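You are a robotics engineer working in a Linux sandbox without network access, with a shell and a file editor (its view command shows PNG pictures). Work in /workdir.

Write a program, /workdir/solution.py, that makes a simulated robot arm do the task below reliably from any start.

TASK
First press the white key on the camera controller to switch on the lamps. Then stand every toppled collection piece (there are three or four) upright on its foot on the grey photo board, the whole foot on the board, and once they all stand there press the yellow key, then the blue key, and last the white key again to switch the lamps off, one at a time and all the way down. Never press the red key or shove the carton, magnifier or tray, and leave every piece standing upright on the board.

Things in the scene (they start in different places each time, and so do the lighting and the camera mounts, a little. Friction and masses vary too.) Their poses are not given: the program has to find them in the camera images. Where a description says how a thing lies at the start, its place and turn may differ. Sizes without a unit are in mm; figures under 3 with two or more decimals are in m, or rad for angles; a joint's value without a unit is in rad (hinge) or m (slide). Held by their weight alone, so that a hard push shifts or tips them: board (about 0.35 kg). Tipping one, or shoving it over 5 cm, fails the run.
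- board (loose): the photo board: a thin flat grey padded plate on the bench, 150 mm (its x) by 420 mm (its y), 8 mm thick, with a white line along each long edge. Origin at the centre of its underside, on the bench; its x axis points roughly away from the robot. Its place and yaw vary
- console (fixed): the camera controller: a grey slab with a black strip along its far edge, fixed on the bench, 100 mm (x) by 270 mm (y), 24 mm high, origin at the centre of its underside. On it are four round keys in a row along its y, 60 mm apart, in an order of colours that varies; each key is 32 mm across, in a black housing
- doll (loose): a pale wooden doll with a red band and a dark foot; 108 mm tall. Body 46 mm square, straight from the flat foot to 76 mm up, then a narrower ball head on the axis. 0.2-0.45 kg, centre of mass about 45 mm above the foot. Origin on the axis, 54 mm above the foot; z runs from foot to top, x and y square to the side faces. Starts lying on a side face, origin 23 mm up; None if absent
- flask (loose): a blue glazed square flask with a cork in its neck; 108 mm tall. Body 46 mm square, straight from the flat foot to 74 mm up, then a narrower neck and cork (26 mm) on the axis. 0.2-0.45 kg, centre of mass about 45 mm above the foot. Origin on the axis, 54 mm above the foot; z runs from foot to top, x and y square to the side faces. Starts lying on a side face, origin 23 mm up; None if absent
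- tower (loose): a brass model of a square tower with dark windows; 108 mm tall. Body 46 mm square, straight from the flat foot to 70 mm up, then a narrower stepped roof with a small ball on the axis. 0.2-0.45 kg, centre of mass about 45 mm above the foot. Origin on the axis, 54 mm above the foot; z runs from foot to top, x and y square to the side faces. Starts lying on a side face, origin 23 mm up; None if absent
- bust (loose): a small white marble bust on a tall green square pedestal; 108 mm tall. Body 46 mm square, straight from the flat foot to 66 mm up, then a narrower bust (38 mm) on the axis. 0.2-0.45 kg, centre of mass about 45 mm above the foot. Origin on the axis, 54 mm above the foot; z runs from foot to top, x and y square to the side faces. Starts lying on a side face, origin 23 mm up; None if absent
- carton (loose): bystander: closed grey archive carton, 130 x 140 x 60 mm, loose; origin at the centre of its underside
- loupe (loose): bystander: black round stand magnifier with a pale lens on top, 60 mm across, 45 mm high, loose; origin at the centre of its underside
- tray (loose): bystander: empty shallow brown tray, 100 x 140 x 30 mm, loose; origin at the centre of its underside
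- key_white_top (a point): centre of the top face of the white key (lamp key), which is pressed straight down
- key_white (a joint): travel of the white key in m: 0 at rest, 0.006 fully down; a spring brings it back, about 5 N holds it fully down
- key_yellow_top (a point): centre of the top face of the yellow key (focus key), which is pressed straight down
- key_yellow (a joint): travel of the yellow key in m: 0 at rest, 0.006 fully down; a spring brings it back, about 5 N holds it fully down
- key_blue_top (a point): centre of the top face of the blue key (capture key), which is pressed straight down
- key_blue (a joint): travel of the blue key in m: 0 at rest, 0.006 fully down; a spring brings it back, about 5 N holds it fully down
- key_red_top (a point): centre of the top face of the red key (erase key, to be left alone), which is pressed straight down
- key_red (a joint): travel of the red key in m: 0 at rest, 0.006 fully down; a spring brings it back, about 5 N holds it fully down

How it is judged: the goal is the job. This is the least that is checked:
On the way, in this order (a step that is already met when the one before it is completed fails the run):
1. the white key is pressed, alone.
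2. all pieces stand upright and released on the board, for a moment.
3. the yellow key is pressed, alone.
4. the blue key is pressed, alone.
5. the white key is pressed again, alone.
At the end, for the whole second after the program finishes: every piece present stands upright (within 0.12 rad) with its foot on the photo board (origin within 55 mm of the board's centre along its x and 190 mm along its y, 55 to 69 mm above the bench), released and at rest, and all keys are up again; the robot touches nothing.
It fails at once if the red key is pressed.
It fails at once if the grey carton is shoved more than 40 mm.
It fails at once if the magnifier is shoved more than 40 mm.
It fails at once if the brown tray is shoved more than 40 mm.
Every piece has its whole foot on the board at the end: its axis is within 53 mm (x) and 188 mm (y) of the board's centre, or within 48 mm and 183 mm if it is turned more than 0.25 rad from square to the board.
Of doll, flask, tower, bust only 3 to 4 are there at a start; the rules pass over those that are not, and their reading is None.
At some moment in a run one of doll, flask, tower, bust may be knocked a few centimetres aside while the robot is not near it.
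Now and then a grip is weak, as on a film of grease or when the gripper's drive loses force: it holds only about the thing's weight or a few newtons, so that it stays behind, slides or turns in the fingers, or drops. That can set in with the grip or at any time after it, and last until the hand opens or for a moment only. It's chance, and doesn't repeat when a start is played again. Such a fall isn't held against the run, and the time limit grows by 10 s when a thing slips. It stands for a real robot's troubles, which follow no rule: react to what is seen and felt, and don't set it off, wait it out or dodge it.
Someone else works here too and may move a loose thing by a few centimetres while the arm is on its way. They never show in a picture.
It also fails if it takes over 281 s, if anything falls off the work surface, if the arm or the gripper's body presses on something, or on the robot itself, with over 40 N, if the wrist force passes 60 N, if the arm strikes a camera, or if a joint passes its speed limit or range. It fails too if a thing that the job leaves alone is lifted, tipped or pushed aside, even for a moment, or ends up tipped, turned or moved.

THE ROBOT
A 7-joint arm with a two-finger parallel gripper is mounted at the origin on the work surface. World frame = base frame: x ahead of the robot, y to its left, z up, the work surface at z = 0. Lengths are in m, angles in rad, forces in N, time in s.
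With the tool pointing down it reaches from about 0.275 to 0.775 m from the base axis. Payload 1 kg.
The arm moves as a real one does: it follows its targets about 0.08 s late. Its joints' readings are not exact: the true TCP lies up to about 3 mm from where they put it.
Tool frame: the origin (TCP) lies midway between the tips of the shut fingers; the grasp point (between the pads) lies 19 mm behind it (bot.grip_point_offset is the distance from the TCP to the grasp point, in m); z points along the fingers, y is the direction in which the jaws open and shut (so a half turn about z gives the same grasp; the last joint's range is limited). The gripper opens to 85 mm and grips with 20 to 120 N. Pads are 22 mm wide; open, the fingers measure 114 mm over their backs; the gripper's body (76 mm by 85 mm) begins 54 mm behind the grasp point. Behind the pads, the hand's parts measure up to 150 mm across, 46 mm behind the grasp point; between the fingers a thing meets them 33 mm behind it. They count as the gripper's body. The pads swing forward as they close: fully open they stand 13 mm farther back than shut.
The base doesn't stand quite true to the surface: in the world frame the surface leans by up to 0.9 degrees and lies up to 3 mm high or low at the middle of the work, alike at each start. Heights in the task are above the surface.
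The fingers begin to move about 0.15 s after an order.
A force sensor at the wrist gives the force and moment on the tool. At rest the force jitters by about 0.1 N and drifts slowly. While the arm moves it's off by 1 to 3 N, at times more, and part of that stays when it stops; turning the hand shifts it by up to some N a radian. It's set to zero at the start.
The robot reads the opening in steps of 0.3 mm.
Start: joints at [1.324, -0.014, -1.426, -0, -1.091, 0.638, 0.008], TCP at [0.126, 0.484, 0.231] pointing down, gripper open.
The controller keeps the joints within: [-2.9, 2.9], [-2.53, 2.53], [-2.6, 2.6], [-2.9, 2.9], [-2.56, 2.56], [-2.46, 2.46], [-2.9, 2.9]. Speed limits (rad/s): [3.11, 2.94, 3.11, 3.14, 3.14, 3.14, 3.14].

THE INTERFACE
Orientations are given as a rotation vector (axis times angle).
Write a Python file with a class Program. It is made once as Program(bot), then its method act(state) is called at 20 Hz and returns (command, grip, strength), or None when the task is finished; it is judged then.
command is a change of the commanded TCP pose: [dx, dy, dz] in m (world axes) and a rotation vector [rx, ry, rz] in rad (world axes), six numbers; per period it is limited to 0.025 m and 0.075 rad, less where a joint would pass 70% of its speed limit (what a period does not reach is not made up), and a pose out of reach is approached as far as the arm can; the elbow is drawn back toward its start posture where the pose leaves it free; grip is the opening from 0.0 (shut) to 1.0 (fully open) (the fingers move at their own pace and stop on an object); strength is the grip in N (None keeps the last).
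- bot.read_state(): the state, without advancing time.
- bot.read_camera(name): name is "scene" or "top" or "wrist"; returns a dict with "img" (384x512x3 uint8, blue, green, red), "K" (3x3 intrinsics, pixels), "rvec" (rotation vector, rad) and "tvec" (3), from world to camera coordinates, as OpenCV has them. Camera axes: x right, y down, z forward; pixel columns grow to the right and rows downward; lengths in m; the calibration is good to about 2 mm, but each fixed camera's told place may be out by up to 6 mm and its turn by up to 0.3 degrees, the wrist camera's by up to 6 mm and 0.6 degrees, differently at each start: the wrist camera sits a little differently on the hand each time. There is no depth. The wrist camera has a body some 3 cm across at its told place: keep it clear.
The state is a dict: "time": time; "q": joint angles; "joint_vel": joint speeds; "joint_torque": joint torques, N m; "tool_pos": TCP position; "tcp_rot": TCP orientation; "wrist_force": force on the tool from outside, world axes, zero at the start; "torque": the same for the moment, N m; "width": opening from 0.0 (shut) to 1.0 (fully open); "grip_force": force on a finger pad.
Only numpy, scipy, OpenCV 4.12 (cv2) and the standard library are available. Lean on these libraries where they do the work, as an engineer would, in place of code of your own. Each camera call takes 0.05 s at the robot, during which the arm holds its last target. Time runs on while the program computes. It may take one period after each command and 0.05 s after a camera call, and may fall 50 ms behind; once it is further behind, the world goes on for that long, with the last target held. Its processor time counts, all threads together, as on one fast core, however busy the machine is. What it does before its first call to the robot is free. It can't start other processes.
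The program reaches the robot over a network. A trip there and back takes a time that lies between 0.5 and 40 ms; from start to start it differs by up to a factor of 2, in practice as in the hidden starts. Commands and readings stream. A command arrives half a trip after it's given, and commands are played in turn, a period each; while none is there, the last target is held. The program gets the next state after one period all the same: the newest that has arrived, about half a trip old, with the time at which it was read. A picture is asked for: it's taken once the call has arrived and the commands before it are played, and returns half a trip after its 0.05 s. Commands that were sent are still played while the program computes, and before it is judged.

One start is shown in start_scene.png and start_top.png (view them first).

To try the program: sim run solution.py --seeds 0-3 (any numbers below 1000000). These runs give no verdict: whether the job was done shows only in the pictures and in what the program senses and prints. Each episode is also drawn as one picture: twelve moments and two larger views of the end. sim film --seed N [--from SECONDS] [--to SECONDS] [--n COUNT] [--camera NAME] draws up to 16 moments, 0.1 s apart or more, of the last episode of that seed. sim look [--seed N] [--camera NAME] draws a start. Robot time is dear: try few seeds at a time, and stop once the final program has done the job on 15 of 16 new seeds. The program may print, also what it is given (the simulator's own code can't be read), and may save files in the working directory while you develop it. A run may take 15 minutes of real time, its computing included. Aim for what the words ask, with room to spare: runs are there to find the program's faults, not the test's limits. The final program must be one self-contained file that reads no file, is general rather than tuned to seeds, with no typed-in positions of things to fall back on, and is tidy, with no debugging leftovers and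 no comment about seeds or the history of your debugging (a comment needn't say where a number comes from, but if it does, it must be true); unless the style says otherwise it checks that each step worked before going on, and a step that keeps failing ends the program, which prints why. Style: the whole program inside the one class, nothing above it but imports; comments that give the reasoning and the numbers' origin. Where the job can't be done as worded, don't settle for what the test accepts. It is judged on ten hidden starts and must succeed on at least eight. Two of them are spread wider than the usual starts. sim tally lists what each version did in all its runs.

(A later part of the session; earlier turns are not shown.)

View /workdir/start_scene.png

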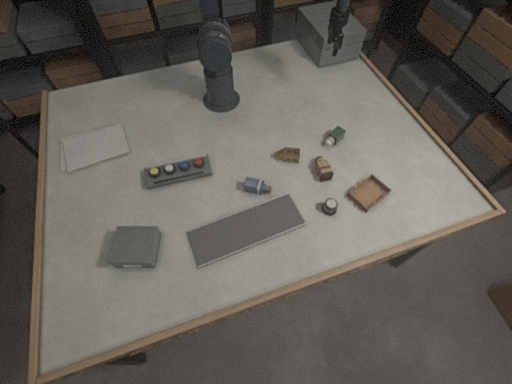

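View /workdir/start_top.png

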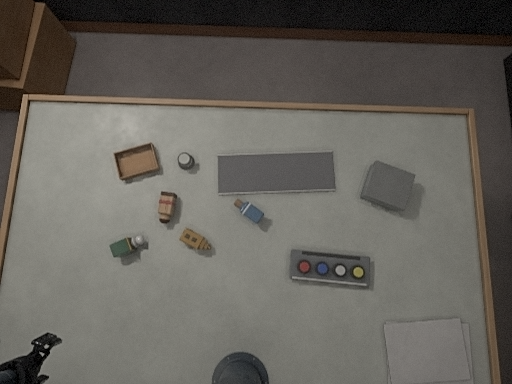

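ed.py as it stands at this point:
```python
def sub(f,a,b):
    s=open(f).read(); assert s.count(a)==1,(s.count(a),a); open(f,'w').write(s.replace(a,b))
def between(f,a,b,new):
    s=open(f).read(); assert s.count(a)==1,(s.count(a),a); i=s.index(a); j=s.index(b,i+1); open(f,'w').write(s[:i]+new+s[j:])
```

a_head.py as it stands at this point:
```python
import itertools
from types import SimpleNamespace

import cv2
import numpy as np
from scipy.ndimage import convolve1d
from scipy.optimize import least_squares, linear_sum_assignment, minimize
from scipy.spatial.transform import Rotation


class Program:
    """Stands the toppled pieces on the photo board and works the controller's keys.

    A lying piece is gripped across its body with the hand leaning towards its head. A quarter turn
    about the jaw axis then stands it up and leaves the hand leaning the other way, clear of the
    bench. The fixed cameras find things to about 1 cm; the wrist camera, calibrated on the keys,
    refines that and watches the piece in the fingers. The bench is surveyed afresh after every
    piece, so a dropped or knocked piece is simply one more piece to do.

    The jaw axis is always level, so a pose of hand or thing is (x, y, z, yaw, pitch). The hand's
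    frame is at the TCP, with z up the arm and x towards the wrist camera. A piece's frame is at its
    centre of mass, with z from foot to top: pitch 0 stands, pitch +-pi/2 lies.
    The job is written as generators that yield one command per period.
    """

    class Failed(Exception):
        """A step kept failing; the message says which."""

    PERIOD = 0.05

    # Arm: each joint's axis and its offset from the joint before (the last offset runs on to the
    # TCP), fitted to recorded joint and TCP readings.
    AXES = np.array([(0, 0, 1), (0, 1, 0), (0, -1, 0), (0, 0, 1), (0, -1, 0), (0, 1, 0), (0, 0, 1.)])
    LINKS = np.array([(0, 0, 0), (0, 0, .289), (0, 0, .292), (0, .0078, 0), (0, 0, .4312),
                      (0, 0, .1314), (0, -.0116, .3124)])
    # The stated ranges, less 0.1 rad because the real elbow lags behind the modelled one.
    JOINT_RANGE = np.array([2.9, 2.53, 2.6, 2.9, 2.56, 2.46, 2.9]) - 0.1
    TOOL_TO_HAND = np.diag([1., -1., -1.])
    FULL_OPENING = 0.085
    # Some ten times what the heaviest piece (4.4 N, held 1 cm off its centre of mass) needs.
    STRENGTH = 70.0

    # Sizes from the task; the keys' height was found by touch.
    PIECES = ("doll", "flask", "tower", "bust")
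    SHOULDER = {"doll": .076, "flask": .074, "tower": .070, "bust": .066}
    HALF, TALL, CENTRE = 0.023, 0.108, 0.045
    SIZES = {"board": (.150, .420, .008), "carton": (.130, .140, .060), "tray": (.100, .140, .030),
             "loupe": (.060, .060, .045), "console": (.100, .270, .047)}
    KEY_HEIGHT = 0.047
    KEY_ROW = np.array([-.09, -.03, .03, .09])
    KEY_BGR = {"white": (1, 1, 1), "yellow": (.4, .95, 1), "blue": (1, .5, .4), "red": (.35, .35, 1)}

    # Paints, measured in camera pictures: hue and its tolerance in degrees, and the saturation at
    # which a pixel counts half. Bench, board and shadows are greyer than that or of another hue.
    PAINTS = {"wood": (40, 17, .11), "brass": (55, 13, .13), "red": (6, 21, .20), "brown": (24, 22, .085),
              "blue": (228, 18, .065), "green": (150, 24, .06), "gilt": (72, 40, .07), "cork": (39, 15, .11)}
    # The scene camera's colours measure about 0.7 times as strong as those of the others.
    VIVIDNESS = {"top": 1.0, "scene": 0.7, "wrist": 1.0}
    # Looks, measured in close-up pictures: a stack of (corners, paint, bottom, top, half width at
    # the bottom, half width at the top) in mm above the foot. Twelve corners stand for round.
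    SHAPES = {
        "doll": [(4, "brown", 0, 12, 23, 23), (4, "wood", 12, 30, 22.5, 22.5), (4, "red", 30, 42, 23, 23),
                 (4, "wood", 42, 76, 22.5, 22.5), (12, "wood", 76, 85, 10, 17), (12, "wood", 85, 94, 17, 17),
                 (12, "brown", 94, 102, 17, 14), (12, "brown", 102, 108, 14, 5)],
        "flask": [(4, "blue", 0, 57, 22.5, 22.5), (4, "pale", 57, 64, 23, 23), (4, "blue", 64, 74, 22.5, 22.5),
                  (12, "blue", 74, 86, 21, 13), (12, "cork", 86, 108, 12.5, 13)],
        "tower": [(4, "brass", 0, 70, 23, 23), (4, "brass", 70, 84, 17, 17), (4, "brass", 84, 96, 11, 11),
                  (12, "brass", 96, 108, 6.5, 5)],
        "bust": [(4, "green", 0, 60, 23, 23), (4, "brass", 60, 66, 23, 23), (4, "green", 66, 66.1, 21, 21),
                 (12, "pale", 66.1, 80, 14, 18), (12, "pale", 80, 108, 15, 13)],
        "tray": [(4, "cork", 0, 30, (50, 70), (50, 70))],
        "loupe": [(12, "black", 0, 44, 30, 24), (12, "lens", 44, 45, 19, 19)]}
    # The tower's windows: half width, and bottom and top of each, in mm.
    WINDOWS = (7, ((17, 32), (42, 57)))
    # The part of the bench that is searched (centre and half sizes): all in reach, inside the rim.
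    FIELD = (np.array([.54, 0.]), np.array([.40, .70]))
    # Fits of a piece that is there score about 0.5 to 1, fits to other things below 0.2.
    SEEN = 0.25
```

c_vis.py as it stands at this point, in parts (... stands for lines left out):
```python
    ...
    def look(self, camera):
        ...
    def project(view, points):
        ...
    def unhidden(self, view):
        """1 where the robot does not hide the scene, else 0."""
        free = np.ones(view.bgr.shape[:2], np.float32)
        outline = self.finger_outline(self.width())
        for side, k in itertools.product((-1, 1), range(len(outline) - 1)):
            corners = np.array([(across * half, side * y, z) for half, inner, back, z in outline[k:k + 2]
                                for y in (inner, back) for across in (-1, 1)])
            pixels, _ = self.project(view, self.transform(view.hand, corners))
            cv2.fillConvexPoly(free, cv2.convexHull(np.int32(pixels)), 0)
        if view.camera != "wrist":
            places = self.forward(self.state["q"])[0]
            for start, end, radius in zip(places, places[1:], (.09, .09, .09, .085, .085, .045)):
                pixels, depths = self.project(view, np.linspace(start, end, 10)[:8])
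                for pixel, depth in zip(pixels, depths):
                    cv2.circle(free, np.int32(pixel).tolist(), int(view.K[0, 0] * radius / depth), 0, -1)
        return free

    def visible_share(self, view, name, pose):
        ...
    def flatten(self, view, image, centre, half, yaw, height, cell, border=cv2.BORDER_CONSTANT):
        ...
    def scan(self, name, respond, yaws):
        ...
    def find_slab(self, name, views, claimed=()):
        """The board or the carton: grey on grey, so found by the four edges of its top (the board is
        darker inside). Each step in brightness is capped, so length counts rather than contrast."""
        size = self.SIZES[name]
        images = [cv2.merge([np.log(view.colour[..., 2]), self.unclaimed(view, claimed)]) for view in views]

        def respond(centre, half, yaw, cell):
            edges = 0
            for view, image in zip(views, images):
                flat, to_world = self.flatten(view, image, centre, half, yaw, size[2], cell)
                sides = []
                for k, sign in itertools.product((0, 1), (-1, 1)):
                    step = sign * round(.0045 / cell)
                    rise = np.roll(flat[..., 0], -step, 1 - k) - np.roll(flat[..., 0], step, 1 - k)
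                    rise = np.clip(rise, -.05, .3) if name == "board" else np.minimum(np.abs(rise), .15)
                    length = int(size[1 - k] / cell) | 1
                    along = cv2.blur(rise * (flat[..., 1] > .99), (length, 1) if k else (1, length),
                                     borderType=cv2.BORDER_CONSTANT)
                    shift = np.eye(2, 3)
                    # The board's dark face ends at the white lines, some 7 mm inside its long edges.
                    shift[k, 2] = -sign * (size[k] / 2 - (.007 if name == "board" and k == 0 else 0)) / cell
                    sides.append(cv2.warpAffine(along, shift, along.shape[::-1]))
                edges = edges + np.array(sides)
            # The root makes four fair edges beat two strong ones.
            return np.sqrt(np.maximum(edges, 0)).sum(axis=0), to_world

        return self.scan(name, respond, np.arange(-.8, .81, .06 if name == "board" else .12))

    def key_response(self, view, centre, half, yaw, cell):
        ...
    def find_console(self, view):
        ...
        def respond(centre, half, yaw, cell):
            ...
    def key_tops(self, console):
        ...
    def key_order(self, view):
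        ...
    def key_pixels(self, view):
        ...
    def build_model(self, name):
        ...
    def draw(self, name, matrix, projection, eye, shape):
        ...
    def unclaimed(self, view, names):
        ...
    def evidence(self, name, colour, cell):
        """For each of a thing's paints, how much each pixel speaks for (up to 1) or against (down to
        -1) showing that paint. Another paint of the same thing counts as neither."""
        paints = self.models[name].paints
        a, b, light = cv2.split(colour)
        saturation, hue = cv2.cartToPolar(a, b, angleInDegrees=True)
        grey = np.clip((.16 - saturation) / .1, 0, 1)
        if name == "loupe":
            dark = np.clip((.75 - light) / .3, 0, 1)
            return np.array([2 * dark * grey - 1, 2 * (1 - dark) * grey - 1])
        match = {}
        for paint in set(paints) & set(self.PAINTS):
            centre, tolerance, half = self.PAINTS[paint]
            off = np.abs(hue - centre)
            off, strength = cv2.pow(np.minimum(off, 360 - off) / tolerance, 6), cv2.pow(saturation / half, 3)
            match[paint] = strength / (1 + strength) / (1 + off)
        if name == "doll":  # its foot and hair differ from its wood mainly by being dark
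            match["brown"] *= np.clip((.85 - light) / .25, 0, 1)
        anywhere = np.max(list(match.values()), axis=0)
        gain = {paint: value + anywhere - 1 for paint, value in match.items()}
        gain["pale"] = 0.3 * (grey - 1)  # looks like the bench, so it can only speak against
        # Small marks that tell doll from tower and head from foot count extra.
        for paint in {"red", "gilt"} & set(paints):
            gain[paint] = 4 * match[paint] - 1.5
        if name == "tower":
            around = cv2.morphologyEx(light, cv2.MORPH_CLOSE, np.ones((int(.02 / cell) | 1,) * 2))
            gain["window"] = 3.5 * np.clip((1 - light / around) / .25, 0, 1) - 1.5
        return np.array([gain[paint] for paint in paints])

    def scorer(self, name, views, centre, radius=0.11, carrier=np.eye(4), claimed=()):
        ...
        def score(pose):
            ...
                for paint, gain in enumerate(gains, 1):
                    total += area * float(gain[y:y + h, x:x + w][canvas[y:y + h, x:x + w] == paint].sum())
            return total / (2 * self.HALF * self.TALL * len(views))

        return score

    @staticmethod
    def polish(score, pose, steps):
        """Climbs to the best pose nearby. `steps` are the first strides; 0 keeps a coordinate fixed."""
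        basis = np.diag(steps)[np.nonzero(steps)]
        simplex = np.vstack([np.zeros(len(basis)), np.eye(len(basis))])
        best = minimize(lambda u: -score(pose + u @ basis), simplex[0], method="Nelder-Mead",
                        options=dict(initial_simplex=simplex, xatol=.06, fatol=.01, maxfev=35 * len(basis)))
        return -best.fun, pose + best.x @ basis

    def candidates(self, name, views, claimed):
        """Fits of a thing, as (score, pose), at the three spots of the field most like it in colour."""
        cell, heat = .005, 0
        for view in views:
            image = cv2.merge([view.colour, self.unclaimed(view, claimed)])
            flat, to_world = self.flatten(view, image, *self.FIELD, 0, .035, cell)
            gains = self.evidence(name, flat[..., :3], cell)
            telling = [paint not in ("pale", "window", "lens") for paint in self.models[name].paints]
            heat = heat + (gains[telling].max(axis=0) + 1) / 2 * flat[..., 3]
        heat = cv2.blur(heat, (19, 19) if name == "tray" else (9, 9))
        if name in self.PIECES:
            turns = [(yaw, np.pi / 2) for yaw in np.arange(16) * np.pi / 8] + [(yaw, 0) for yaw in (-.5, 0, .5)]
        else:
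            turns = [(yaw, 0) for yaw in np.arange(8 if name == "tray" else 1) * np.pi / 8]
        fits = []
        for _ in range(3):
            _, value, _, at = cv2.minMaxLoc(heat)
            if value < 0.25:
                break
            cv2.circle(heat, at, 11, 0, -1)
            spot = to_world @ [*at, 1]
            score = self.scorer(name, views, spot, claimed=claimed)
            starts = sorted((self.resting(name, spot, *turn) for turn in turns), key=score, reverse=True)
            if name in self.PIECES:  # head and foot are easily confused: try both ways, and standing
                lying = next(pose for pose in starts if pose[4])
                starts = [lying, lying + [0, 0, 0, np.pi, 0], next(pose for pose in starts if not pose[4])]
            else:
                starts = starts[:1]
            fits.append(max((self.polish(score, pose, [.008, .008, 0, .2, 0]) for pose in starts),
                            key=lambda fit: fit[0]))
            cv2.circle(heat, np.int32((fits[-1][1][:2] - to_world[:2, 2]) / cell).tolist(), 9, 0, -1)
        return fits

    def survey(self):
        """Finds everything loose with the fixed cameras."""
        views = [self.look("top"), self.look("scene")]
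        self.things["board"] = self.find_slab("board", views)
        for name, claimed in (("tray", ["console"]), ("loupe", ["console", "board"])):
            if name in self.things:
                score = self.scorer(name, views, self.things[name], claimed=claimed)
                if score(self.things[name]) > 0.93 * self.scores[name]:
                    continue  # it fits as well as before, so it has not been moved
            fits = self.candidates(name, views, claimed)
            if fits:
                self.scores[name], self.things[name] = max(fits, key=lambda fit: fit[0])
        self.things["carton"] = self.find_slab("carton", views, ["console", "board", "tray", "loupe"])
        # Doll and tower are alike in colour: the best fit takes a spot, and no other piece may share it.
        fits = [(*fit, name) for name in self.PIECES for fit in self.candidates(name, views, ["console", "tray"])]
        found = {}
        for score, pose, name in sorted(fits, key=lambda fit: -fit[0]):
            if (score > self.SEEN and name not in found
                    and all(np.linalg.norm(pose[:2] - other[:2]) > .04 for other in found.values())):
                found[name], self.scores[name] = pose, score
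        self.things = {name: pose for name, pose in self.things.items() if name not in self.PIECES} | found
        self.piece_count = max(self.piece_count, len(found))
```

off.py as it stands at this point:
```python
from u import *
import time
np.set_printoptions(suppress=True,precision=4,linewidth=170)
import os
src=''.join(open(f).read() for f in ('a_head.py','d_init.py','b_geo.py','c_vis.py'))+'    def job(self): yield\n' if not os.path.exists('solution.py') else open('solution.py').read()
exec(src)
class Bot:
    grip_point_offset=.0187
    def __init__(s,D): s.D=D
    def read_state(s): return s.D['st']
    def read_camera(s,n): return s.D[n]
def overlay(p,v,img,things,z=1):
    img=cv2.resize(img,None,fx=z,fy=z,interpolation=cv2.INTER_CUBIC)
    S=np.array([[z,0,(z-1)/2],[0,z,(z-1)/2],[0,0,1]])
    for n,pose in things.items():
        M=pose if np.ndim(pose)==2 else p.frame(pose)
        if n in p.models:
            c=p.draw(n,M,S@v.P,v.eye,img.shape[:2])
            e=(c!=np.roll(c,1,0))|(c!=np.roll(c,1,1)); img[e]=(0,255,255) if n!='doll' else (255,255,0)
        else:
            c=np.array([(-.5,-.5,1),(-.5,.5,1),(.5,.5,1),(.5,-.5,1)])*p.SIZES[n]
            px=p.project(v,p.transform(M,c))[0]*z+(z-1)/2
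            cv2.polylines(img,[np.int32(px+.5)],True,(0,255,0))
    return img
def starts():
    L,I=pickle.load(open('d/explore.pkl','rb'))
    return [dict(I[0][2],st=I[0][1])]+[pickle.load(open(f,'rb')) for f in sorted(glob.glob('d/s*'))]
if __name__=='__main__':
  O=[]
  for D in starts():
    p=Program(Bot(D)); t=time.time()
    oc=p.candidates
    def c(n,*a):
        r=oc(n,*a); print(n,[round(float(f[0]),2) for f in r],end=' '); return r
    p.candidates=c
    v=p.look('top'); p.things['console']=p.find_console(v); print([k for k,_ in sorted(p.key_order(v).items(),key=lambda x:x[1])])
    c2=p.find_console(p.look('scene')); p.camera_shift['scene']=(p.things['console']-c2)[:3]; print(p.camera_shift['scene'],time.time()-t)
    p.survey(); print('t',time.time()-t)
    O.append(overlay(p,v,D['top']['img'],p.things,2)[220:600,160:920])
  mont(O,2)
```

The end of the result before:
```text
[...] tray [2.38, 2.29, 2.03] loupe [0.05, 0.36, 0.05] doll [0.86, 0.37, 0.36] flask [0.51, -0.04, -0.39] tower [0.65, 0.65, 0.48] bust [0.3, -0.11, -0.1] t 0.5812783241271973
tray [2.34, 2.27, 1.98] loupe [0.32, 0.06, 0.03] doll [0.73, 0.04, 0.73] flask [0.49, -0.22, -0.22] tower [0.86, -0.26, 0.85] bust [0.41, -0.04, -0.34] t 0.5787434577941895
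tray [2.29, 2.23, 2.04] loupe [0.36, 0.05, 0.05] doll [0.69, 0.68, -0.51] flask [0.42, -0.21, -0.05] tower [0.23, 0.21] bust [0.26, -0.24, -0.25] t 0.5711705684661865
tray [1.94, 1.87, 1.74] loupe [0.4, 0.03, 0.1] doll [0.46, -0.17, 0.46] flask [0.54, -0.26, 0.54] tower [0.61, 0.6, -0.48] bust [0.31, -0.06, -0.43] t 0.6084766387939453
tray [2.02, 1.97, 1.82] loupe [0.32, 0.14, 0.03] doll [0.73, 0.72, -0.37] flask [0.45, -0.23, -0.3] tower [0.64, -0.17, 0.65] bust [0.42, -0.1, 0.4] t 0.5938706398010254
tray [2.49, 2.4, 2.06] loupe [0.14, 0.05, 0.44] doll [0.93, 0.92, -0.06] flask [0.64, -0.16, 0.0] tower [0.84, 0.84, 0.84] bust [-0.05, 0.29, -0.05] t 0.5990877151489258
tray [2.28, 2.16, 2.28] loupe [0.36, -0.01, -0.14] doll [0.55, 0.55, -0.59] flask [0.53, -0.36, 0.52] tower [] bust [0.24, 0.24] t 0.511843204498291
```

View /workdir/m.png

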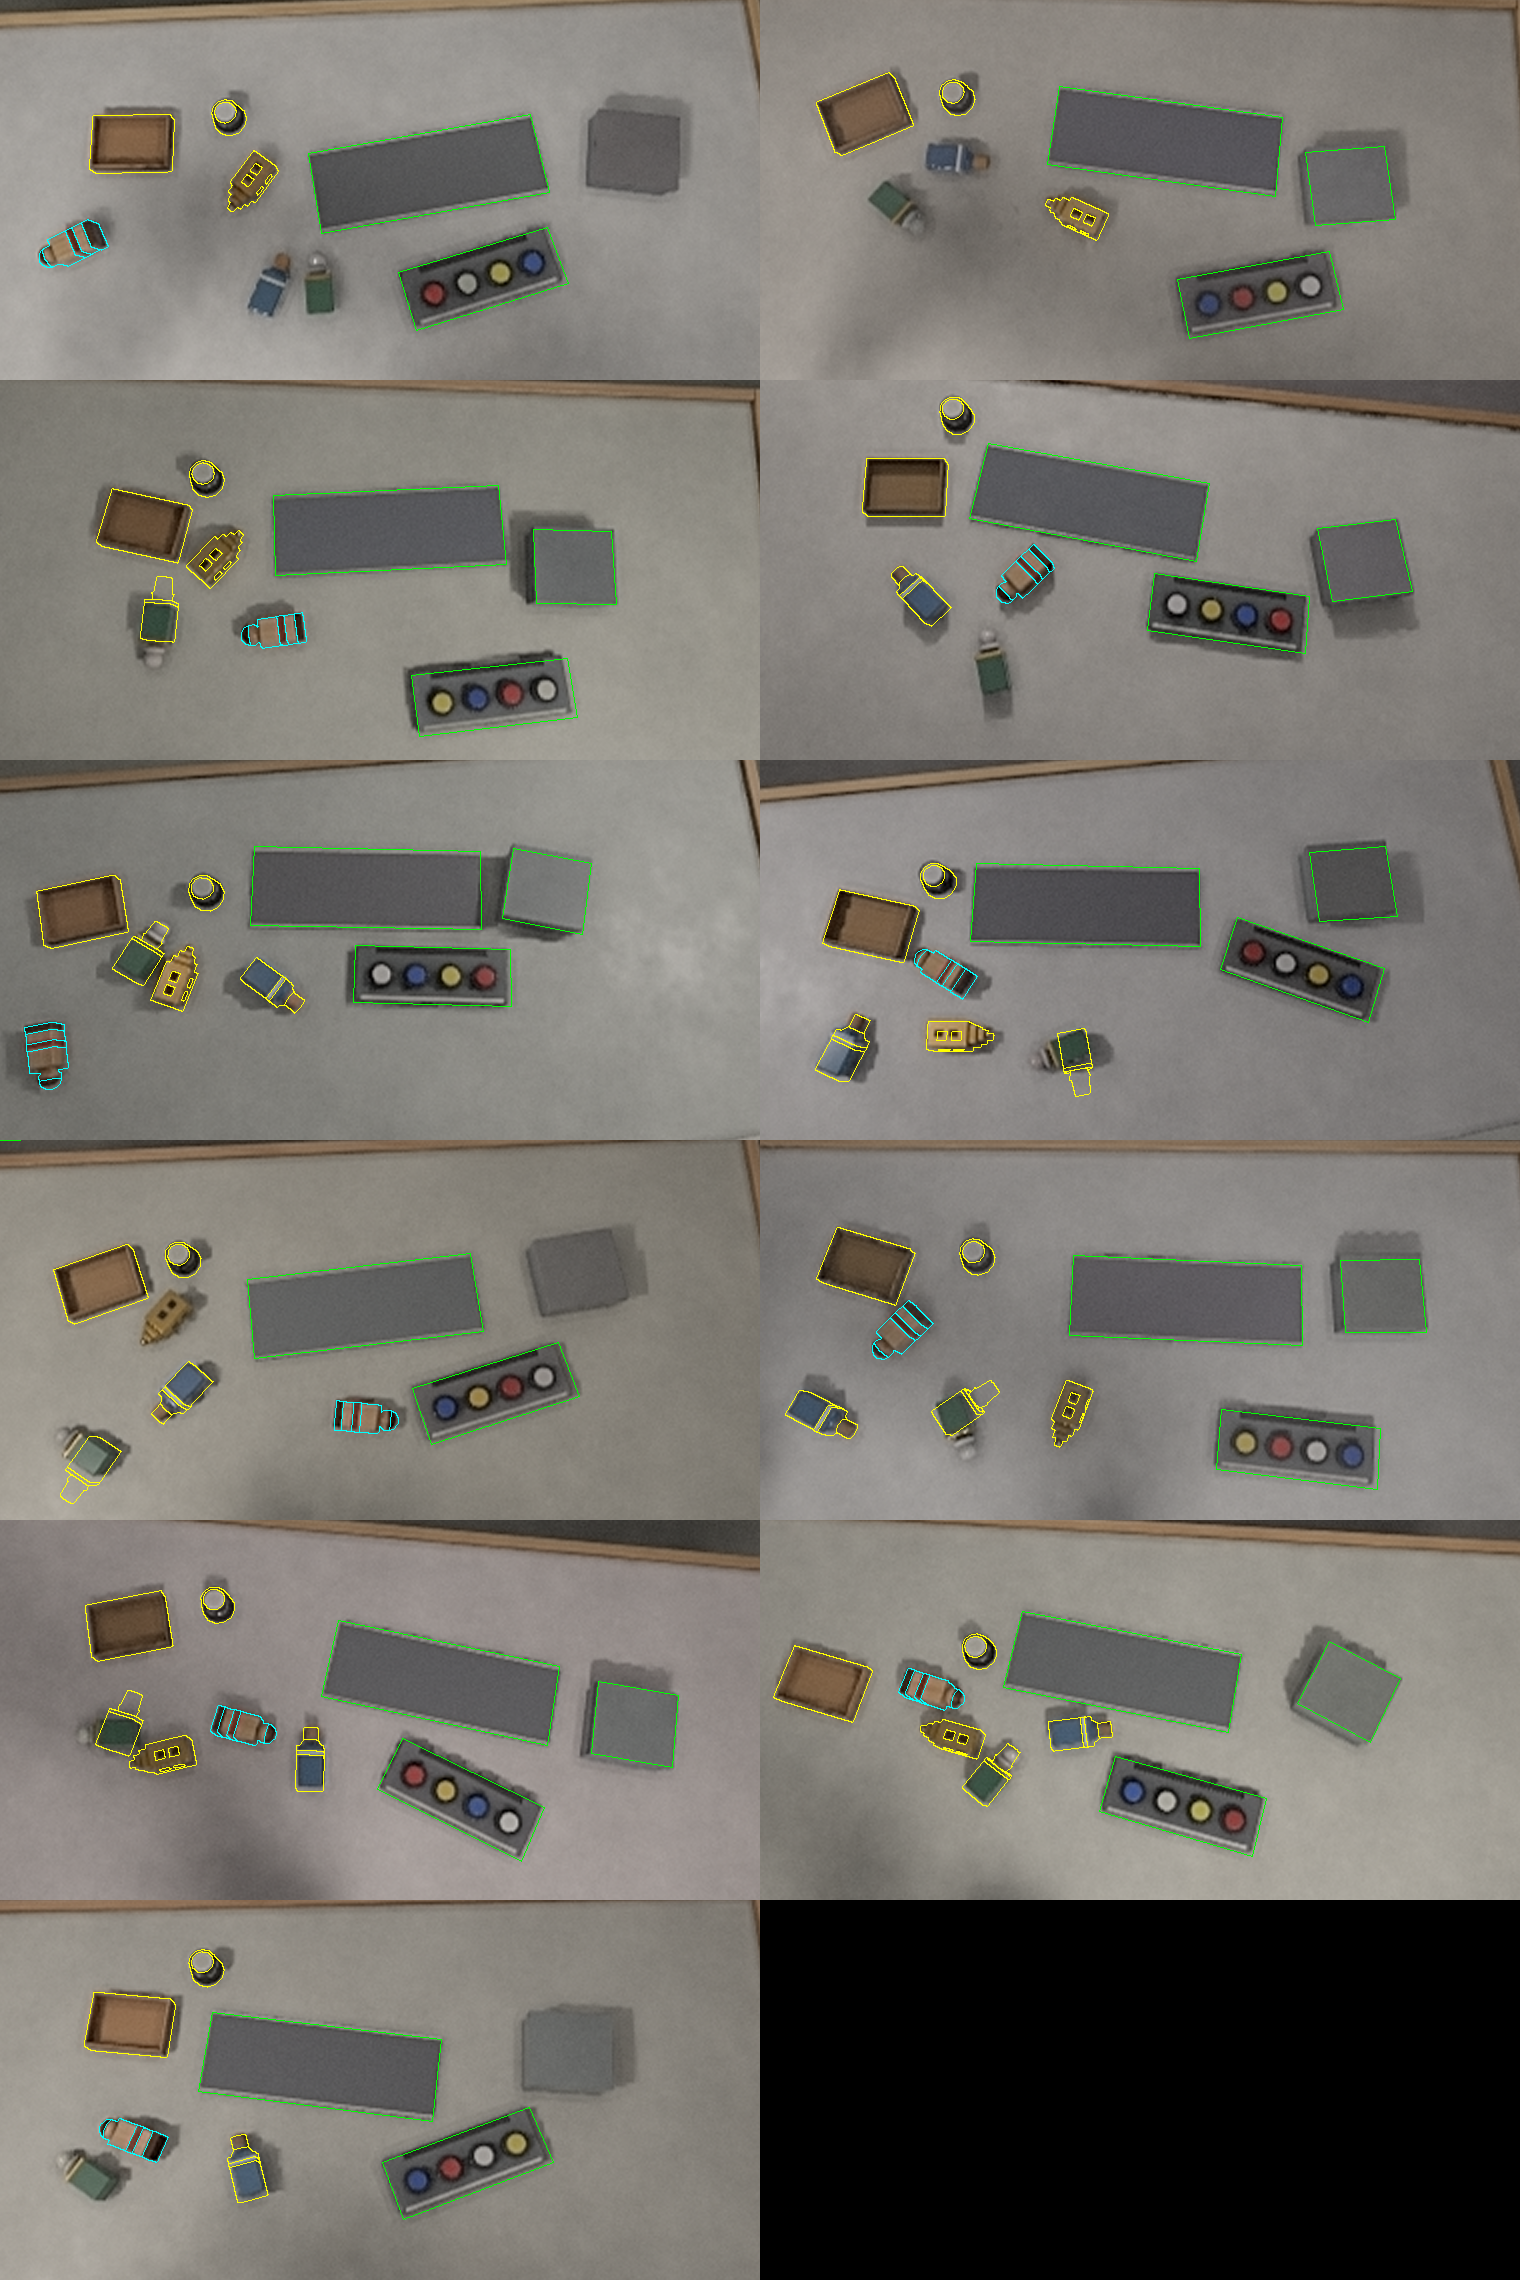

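```bash
cd /workdir; cat > e2.py <<'E'
from ed import *
sub('a_head.py','(4, "brass", 60, 66','(4, "gilt", 60, 66')
between('a_head.py','    # Fits of a piece that','\n\n','''    # Fits of a piece that is there score about 0.3 to 1; fits to bare bench or board stay below 0.1.
    SEEN = 0.14''')
sub('c_vis.py','''        return np.array([gain[paint] for paint in paints])
''','''        # Glare bleaches paint, so what is brighter than the bench hardly speaks against it.
        gains = np.array([gain[paint] for paint in paints])
        return np.maximum(gains, gains * np.clip((1.2 - light) / .15, .25, 1))
''')
sub('c_vis.py','''        images = [cv2.merge([np.log(view.colour[..., 2]), self.unclaimed(view, claimed)]) for view in views]
''','''        images = []
        for view in views:
            a, b, light = cv2.split(view.colour)
            images.append(cv2.merge([np.log(light), self.unclaimed(view, claimed) * (np.hypot(a, b) < .13)]))
''')
sub('c_vis.py','''        """1 where the robot does not hide the scene, else 0."""
        free = np.ones(view.bgr.shape[:2], np.float32)
''','''        """1 where a picture shows the field and the robot does not hide it, else 0."""
        free = np.ones(view.bgr.shape[:2], np.float32)
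        if view.camera != "wrist":
            corners = [(*(self.FIELD[0] + self.FIELD[1] * side), .03) for side in itertools.product((-1, 1), repeat=2)]
            free = cv2.fillConvexPoly(0 * free, cv2.convexHull(np.int32(self.project(view, np.array(corners))[0])), 1)
''')
between('c_vis.py','        if name in self.PIECES:\n            turns','    def survey','''        fits = []
        for _ in range(3):
            _, value, _, at = cv2.minMaxLoc(heat)
            if value < 0.25:
                break
            spot = to_world @ [*at, 1]
            fits.append(self.fit_at(name, self.scorer(name, views, spot, claimed=claimed), spot))
            cv2.circle(heat, at, 15, 0, -1)
        return fits

    def fit_at(self, name, score, spot):
        """The best (score, pose) of a thing resting near a spot, however it is turned."""
        def best(yaws, pitch):
            return max((self.resting(name, spot, yaw, pitch) for yaw in yaws), key=score)

        yaws = np.arange(16) * np.pi / 8
        starts = [best(yaws[:8], 0)]
        if name in self.PIECES:  # a body is nearly a cube, so try its head on every side
            lying = best(yaws, np.pi / 2)
            starts += [lying + [0, 0, 0, turn, 0] for turn in yaws[::4]]
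        pose = max((self.polish(score, pose, [.008, .008, 0, .2, 0], .25) for pose in starts), key=lambda fit: fit[0])[1]
        return self.polish(score, self.resting(name, pose, *pose[3:]), [.003, .003, 0, .08, 0])

''')
sub('c_vis.py','def polish(score, pose, steps):','def polish(score, pose, steps, tolerance=0.08):')
sub('c_vis.py','xatol=.06, fatol=.01','xatol=tolerance, fatol=.02')
sub('c_vis.py','''        heat = cv2.blur(heat, (19, 19) if name == "tray" else (9, 9))''','''        heat = cv2.blur(heat, ({"tray": 19, "loupe": 13}.get(name, 9),) * 2)''')
sub('c_vis.py','for _ in range(3):\n            _, value','for _ in range(6 if name == "loupe" else 3):  # shadows are dark too\n            _, value')
sub('c_vis.py','at the three spots','at the few spots')
open('c_vis.py','a').write('''    def solve_mount(self, views):
        """Adjusts the wrist camera's place on the hand and the console's pose until the keys project
        to where they were seen. Returns the median miss in pixels."""
        sightings = [(view, index, pixel) for view in views for index, pixel in self.key_pixels(view).items()]
        if len(sightings) < 6:
            return np.inf
        # How far each unknown may be off: the camera's turn and place, the console's place and yaw.
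        doubt = np.array([.006] * 3 + [.004] * 3 + [.02, .02, .006, .1])

        def adjusted(u):
            x = u * doubt
            return self.mount @ self.rigid(x[:3], x[3:6]), self.things["console"] + [*x[6:], 0]

        def misses(u):
            mount, console = adjusted(u)
            # A key's outline takes in its side wall, so its centre lies a little below the top.
            keys = np.c_[self.key_tops(console) - [0, 0, .002], np.ones(4)]
            images = [(view.K @ np.linalg.solve(view.hand @ mount, keys[index])[:3], pixel)
                      for view, index, pixel in sightings]
            return np.concatenate([image[:2] / image[2] - pixel for image, pixel in images])

        u = least_squares(lambda u: np.r_[misses(u), u], np.zeros(len(doubt)), loss="soft_l1").x
        miss = np.median(np.abs(misses(u)))
        if miss < 2:
            self.mount, self.things["console"] = adjusted(u)
        return miss

''')
E
python3 e2.py; python3 off.py | grep tray
cat > w.py <<'E'
from off import *
L,I=pickle.load(open('d/explore.pkl','rb'))
b=Bot(dict(I[0][2],st=I[0][1]));p=Program(b)
def at(i,cam='wrist'):
    b.D=dict(I[i][2],st=I[i][1]);p.state=I[i][1];return p.look(cam)
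p.things['console']=p.find_console(p.look('top'));p.survey();print(p.things['console'],p.mount)
V=[at(i) for i in (9,10,11,12)];print([len(p.key_pixels(v)) for v in V])
print(p.solve_mount(V),p.things['console'],p.mount)
O=[]
for i in range(1,9):
    v=at(i);n=I[i][0];t=time.time();sc=p.scorer(n,[v],p.things[n])
    s,pose=p.fit_at(n,sc,p.things[n]);s2,p2=p.polish(sc,pose,[.002,.002,.003,.03,0]);print(n,p.things[n][:4],round(s,2),pose[:4],round(s2,2),p2[:4],round(time.time()-t,2))
    im=overlay(p,v,I[i][2]['wrist']['img'],{n:p2});im[cv2.Canny(np.uint8(v.free*255),50,100)>0]=(0,0,255);O.append(im)
mont(O,3,'z.png')
E
python3 w.py
```

View /workdir/m.png

View /workdir/z.png

```text
tray [2.52, 2.13, -1.07] loupe [0.11, 0.09, -0.02, -0.04, 0.4, -0.18] doll [0.53, 0.28, -0.43] flask [-0.24, -0.06, 0.2] tower [0.74, -0.34, 0.0] bust [0.12, -0.15, 0.42] t 0.8338139057159424
tray [1.94, 1.81, 1.6] loupe [0.33, 0.02, -0.16, -0.21, 0.06, -0.15] doll [-0.02, 0.0, -0.02] flask [0.23, -0.32, 0.0] tower [0.78, 0.0, 0.0] bust [0.13, 0.42, 0.0] t 0.9092295169830322
tray [2.16, 1.8, 0.98] loupe [0.27, 0.38, 0.0, 0.05, 0.0, 0.0] doll [0.61, -0.03, -0.66] flask [-0.29, 0.0, -0.32] tower [0.61, 0.0, -0.5] bust [0.1, 0.55, -0.25] t 0.8093860149383545
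tray [1.85, 1.72, -1.52] loupe [0.37, -0.14, -0.05] doll [0.74, 0.04, 0.04] flask [0.51, -0.21, -0.28] tower [-0.38, 0.0, 0.0] bust [-0.18, 0.42, 0.01] t 0.8144254684448242
tray [2.38, 2.09, -0.95] loupe [0.05, 0.36, 0.18, 0.0, -0.06, -0.08] doll [0.86, 0.37, 0.02] flask [0.51, -0.04, -0.38] tower [0.65, 0.65, -0.45] bust [0.1, -0.28, 0.55] t 0.8700199127197266
tray [2.34, 1.94, 1.63] loupe [0.06, 0.02, 0.33, 0.02, 0.03, -0.2] doll [0.73, 0.05, 0.06] flask [0.49, -0.2, -0.37] tower [0.86, -0.24, -0.28] bust [0.14, -0.13, 0.6] t 0.8578987121582031
tray [2.28, 1.96, 1.85] loupe [0.36, 0.08, 0.05, -0.11, -0.23, -0.1] doll [0.69, 0.0, -0.3] flask [0.42, -0.21, -0.05] tower [0.45, 0.43, -0.28] bust [0.14, 0.13, 0.47] t 0.8541572093963623
tray [1.94, 1.62, 0.75] loupe [0.4, 0.03, -0.18, -0.15, 0.11, -0.09] doll [0.47, -0.17, 0.04] flask [0.54, -0.26, 0.02] tower [0.61, -0.48, 0.0] bust [0.13, -0.19, 0.49] t 0.8645427227020264
tray [2.02, 1.79, -1.19] loupe [0.33, 0.14, -0.13, -0.1, -0.07, -0.15] doll [0.73, -0.37, 0.72] flask [0.45, -0.23, -0.22] tower [0.64, -0.18, 0.04] bust [0.14, -0.11, 0.58] t 0.8442471027374268
tray [2.49, 2.13, -0.69] loupe [0.03, 0.03, -0.14, 0.44, 0.03, 0.19] doll [0.93, 0.82, 0.06] flask [0.65, -0.16, -0.12] tower [0.84, 0.0, 0.0] bust [0.14, 0.13, 0.5] t 0.8455305099487305
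tray [2.28, 2.03, 2.26] loupe [0.36, 0.0, -0.14, -0.35, -0.01, 0.0] doll [0.55, 0.57, -0.36] flask [0.53, -0.36, 0.0] tower [-0.35, 0.0, 0.0] bust [0.47, 0.46, -0.24] t 0.8636839389801025
[ 0.4228 -0.249   0.      0.252   0.    ] [[-0.0016 -0.9451 -0.3269  0.085 ]
 [-1.      0.0015  0.0005 -0.0072]
 [ 0.0001  0.3269 -0.9451  0.1433]
 [ 0.      0.      0.      1.    ]]
[4, 3, 3, 4]
0.11793825133717917 [ 0.4256 -0.2605  0.002   0.2653  0.    ] [[-0.001  -0.9464 -0.3229  0.0856]
 [-1.      0.0017 -0.0017 -0.0112]
 [ 0.0022  0.3229 -0.9464  0.1425]
 [ 0.      0.      0.      1.    ]]
doll [0.5146 0.4629 0.023  2.0065] 1.0 [0.5164 0.4539 0.023  8.2678] 1.0 [0.516  0.4536 0.022  8.2709] 0.06
doll [0.5146 0.4629 0.023  2.0065] 1.0 [0.5167 0.4546 0.023  1.9868] 1.0 [0.5168 0.4546 0.0224 1.9855] 0.06
tower [0.6189 0.1464 0.023  2.4856] 0.87 [0.62   0.1381 0.023  2.513 ] 0.87 [0.62   0.1381 0.023  2.513 ] 0.04
tower [0.6189 0.1464 0.023  2.4856] 0.9 [0.6213 0.1382 0.023  2.5201] 0.9 [0.6213 0.1382 0.0231 2.5199] 0.04
flask [0.4204 0.1163 0.023  5.8061] 0.69 [0.422  0.1069 0.023  5.8786] 0.74 [0.4175 0.1051 0.0099 5.8732] 0.05
flask [0.4204 0.1163 0.023  5.8061] 0.77 [ 0.4225  0.1077  0.023  12.1503] 0.79 [ 0.4225  0.1074  0.0174 12.1498] 0.05
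bust [0.4204 0.0296 0.023  0.0337] 0.69 [0.4221 0.0225 0.023  0.0633] 0.69 [0.4221 0.0225 0.023  0.0633] 0.04
bust [0.4204 0.0296 0.023  0.0337] 0.78 [0.4221 0.0225 0.023  6.3228] 0.79 [0.4223 0.0226 0.0215 6.3337] 0.05
```

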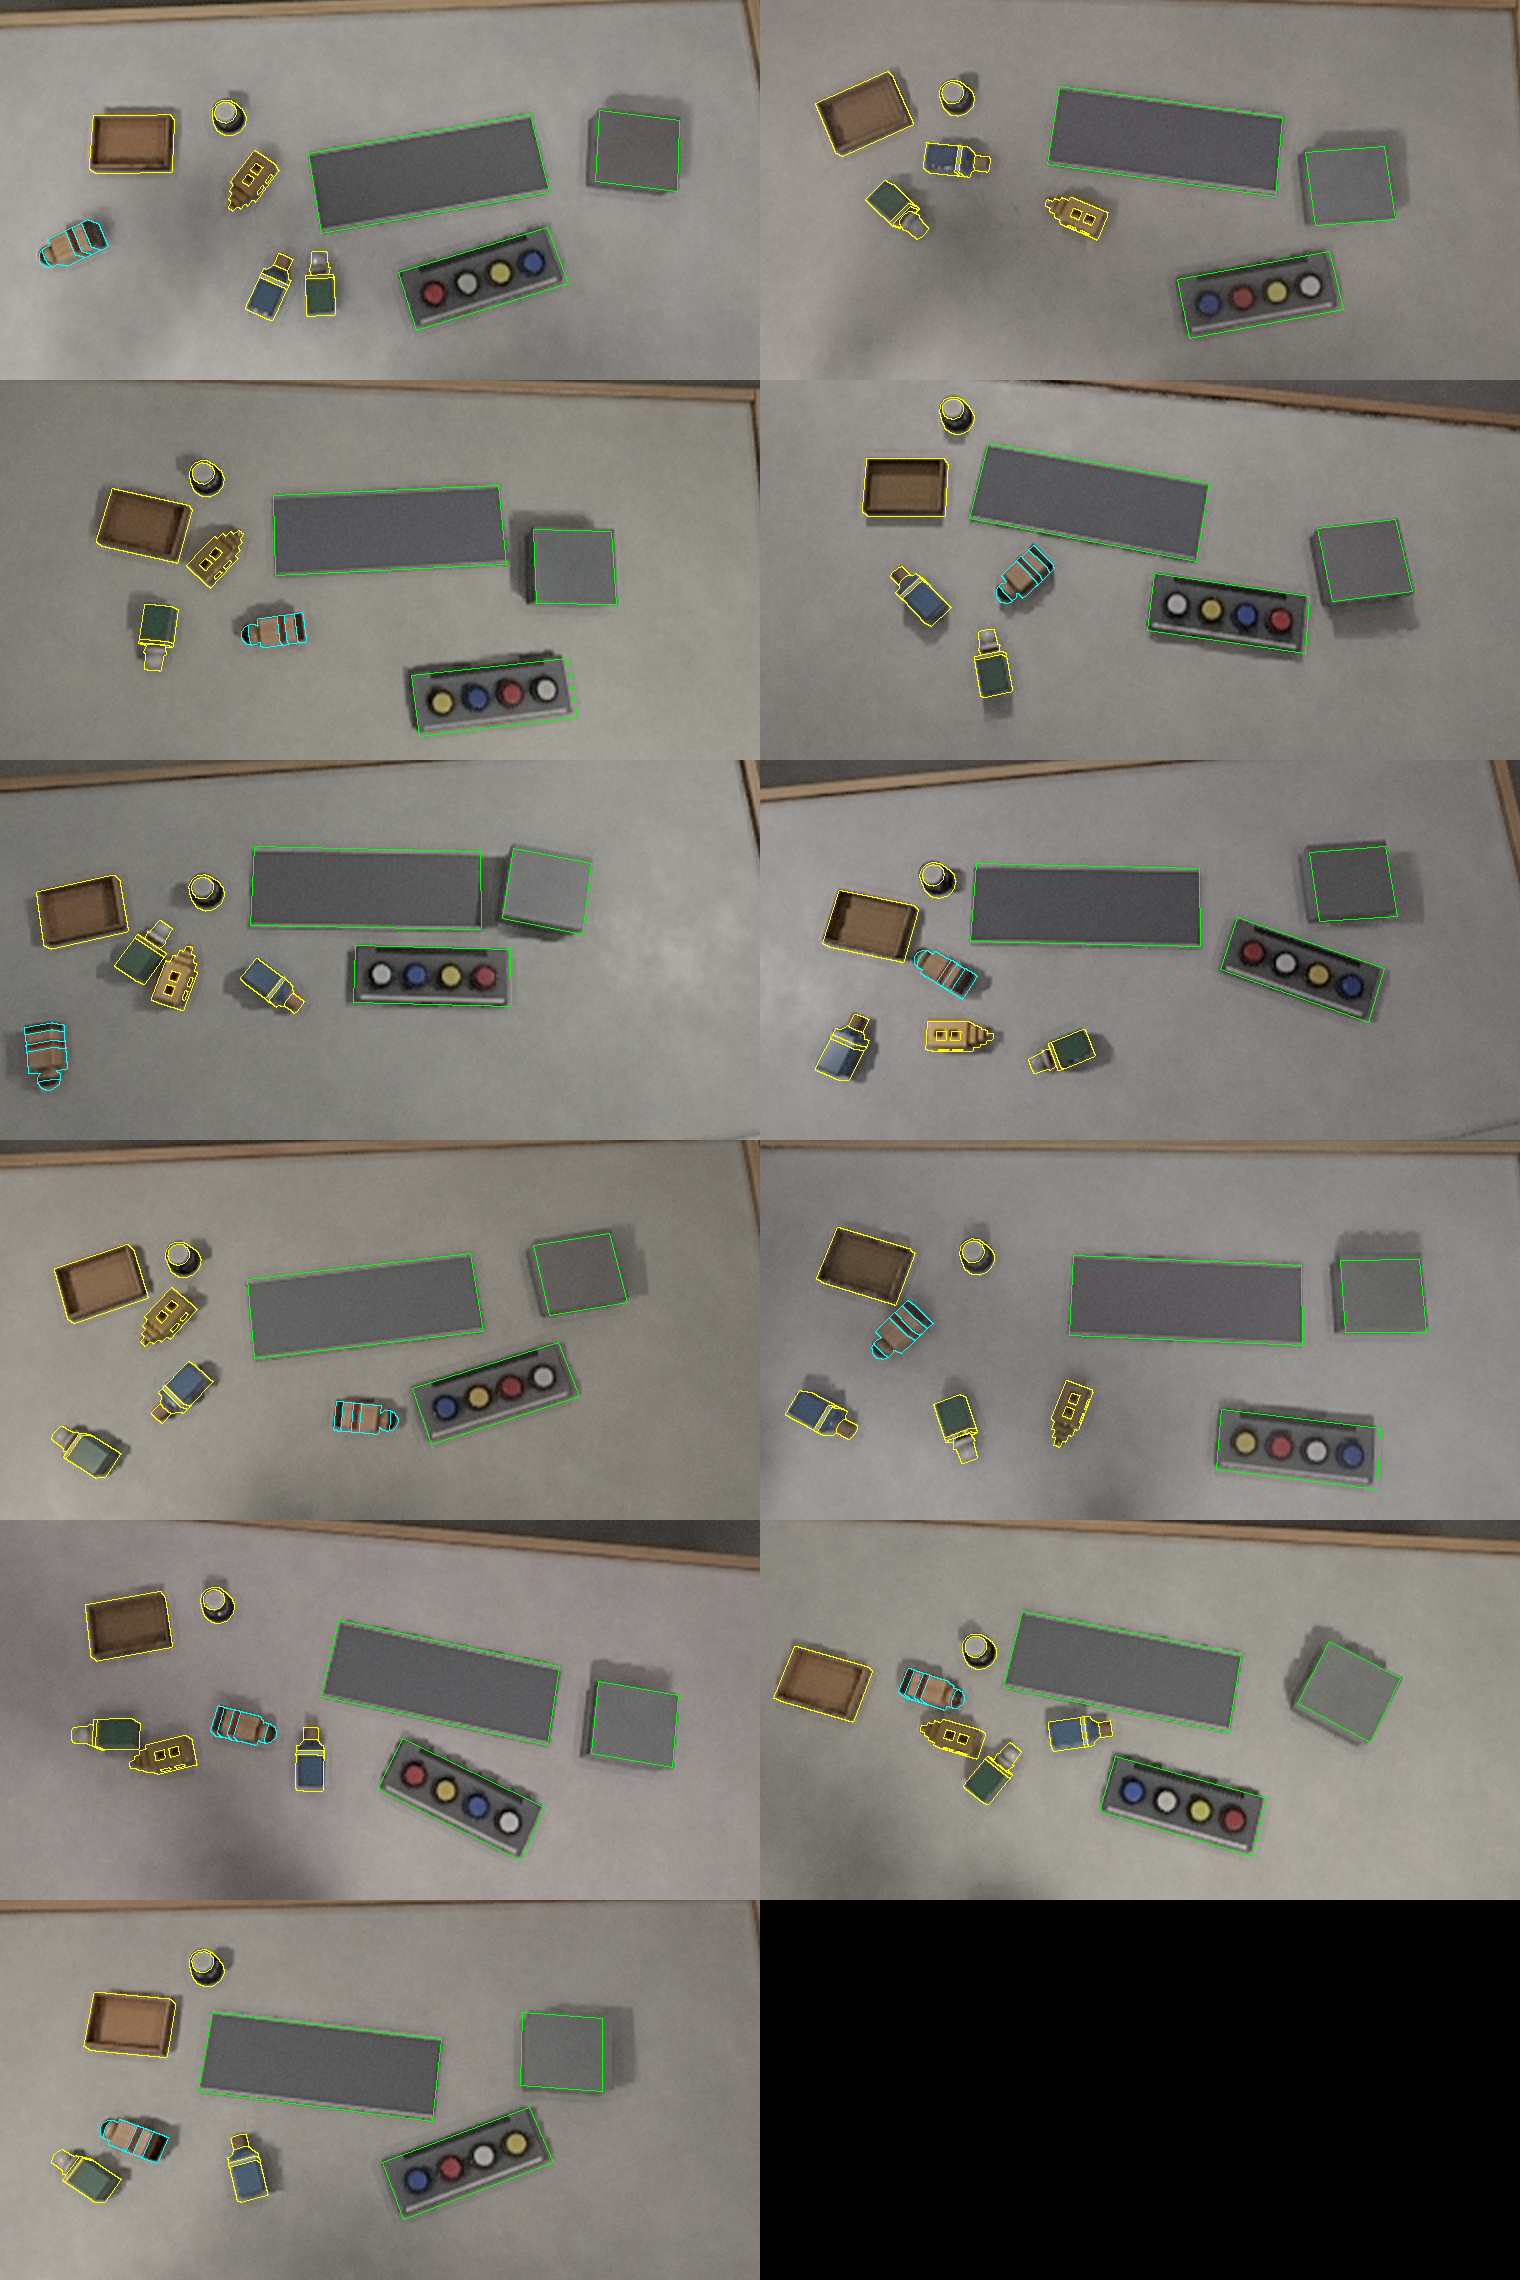

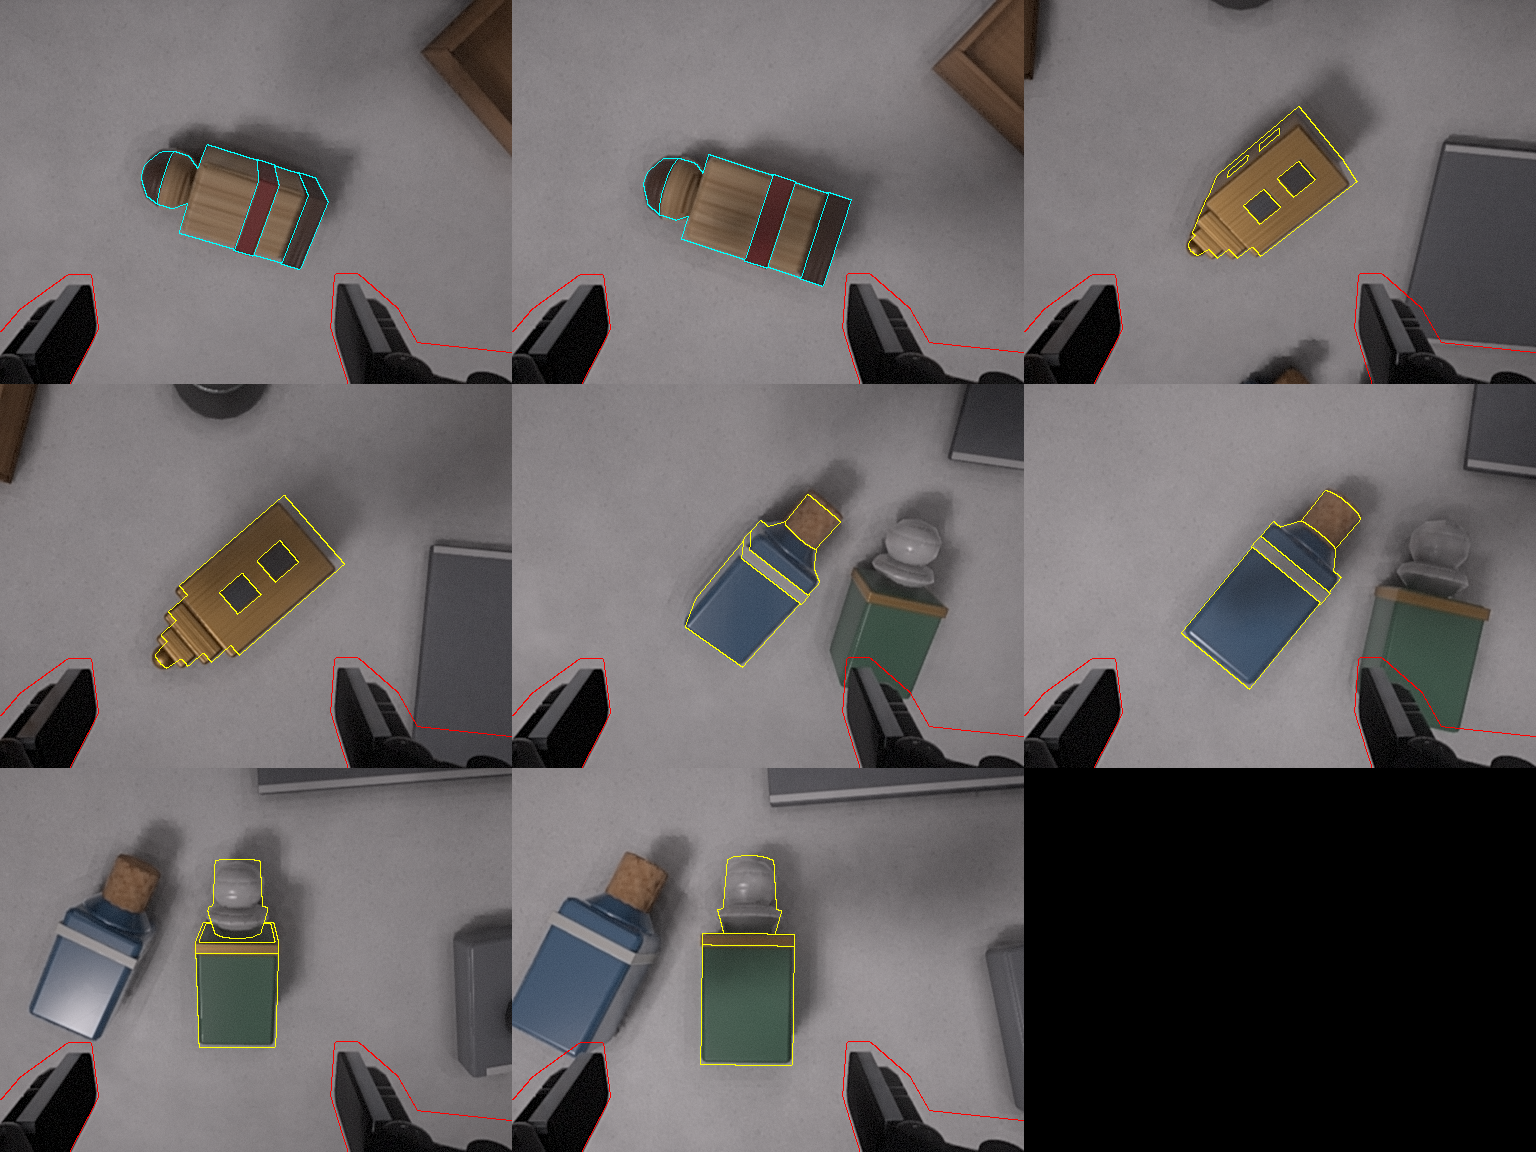

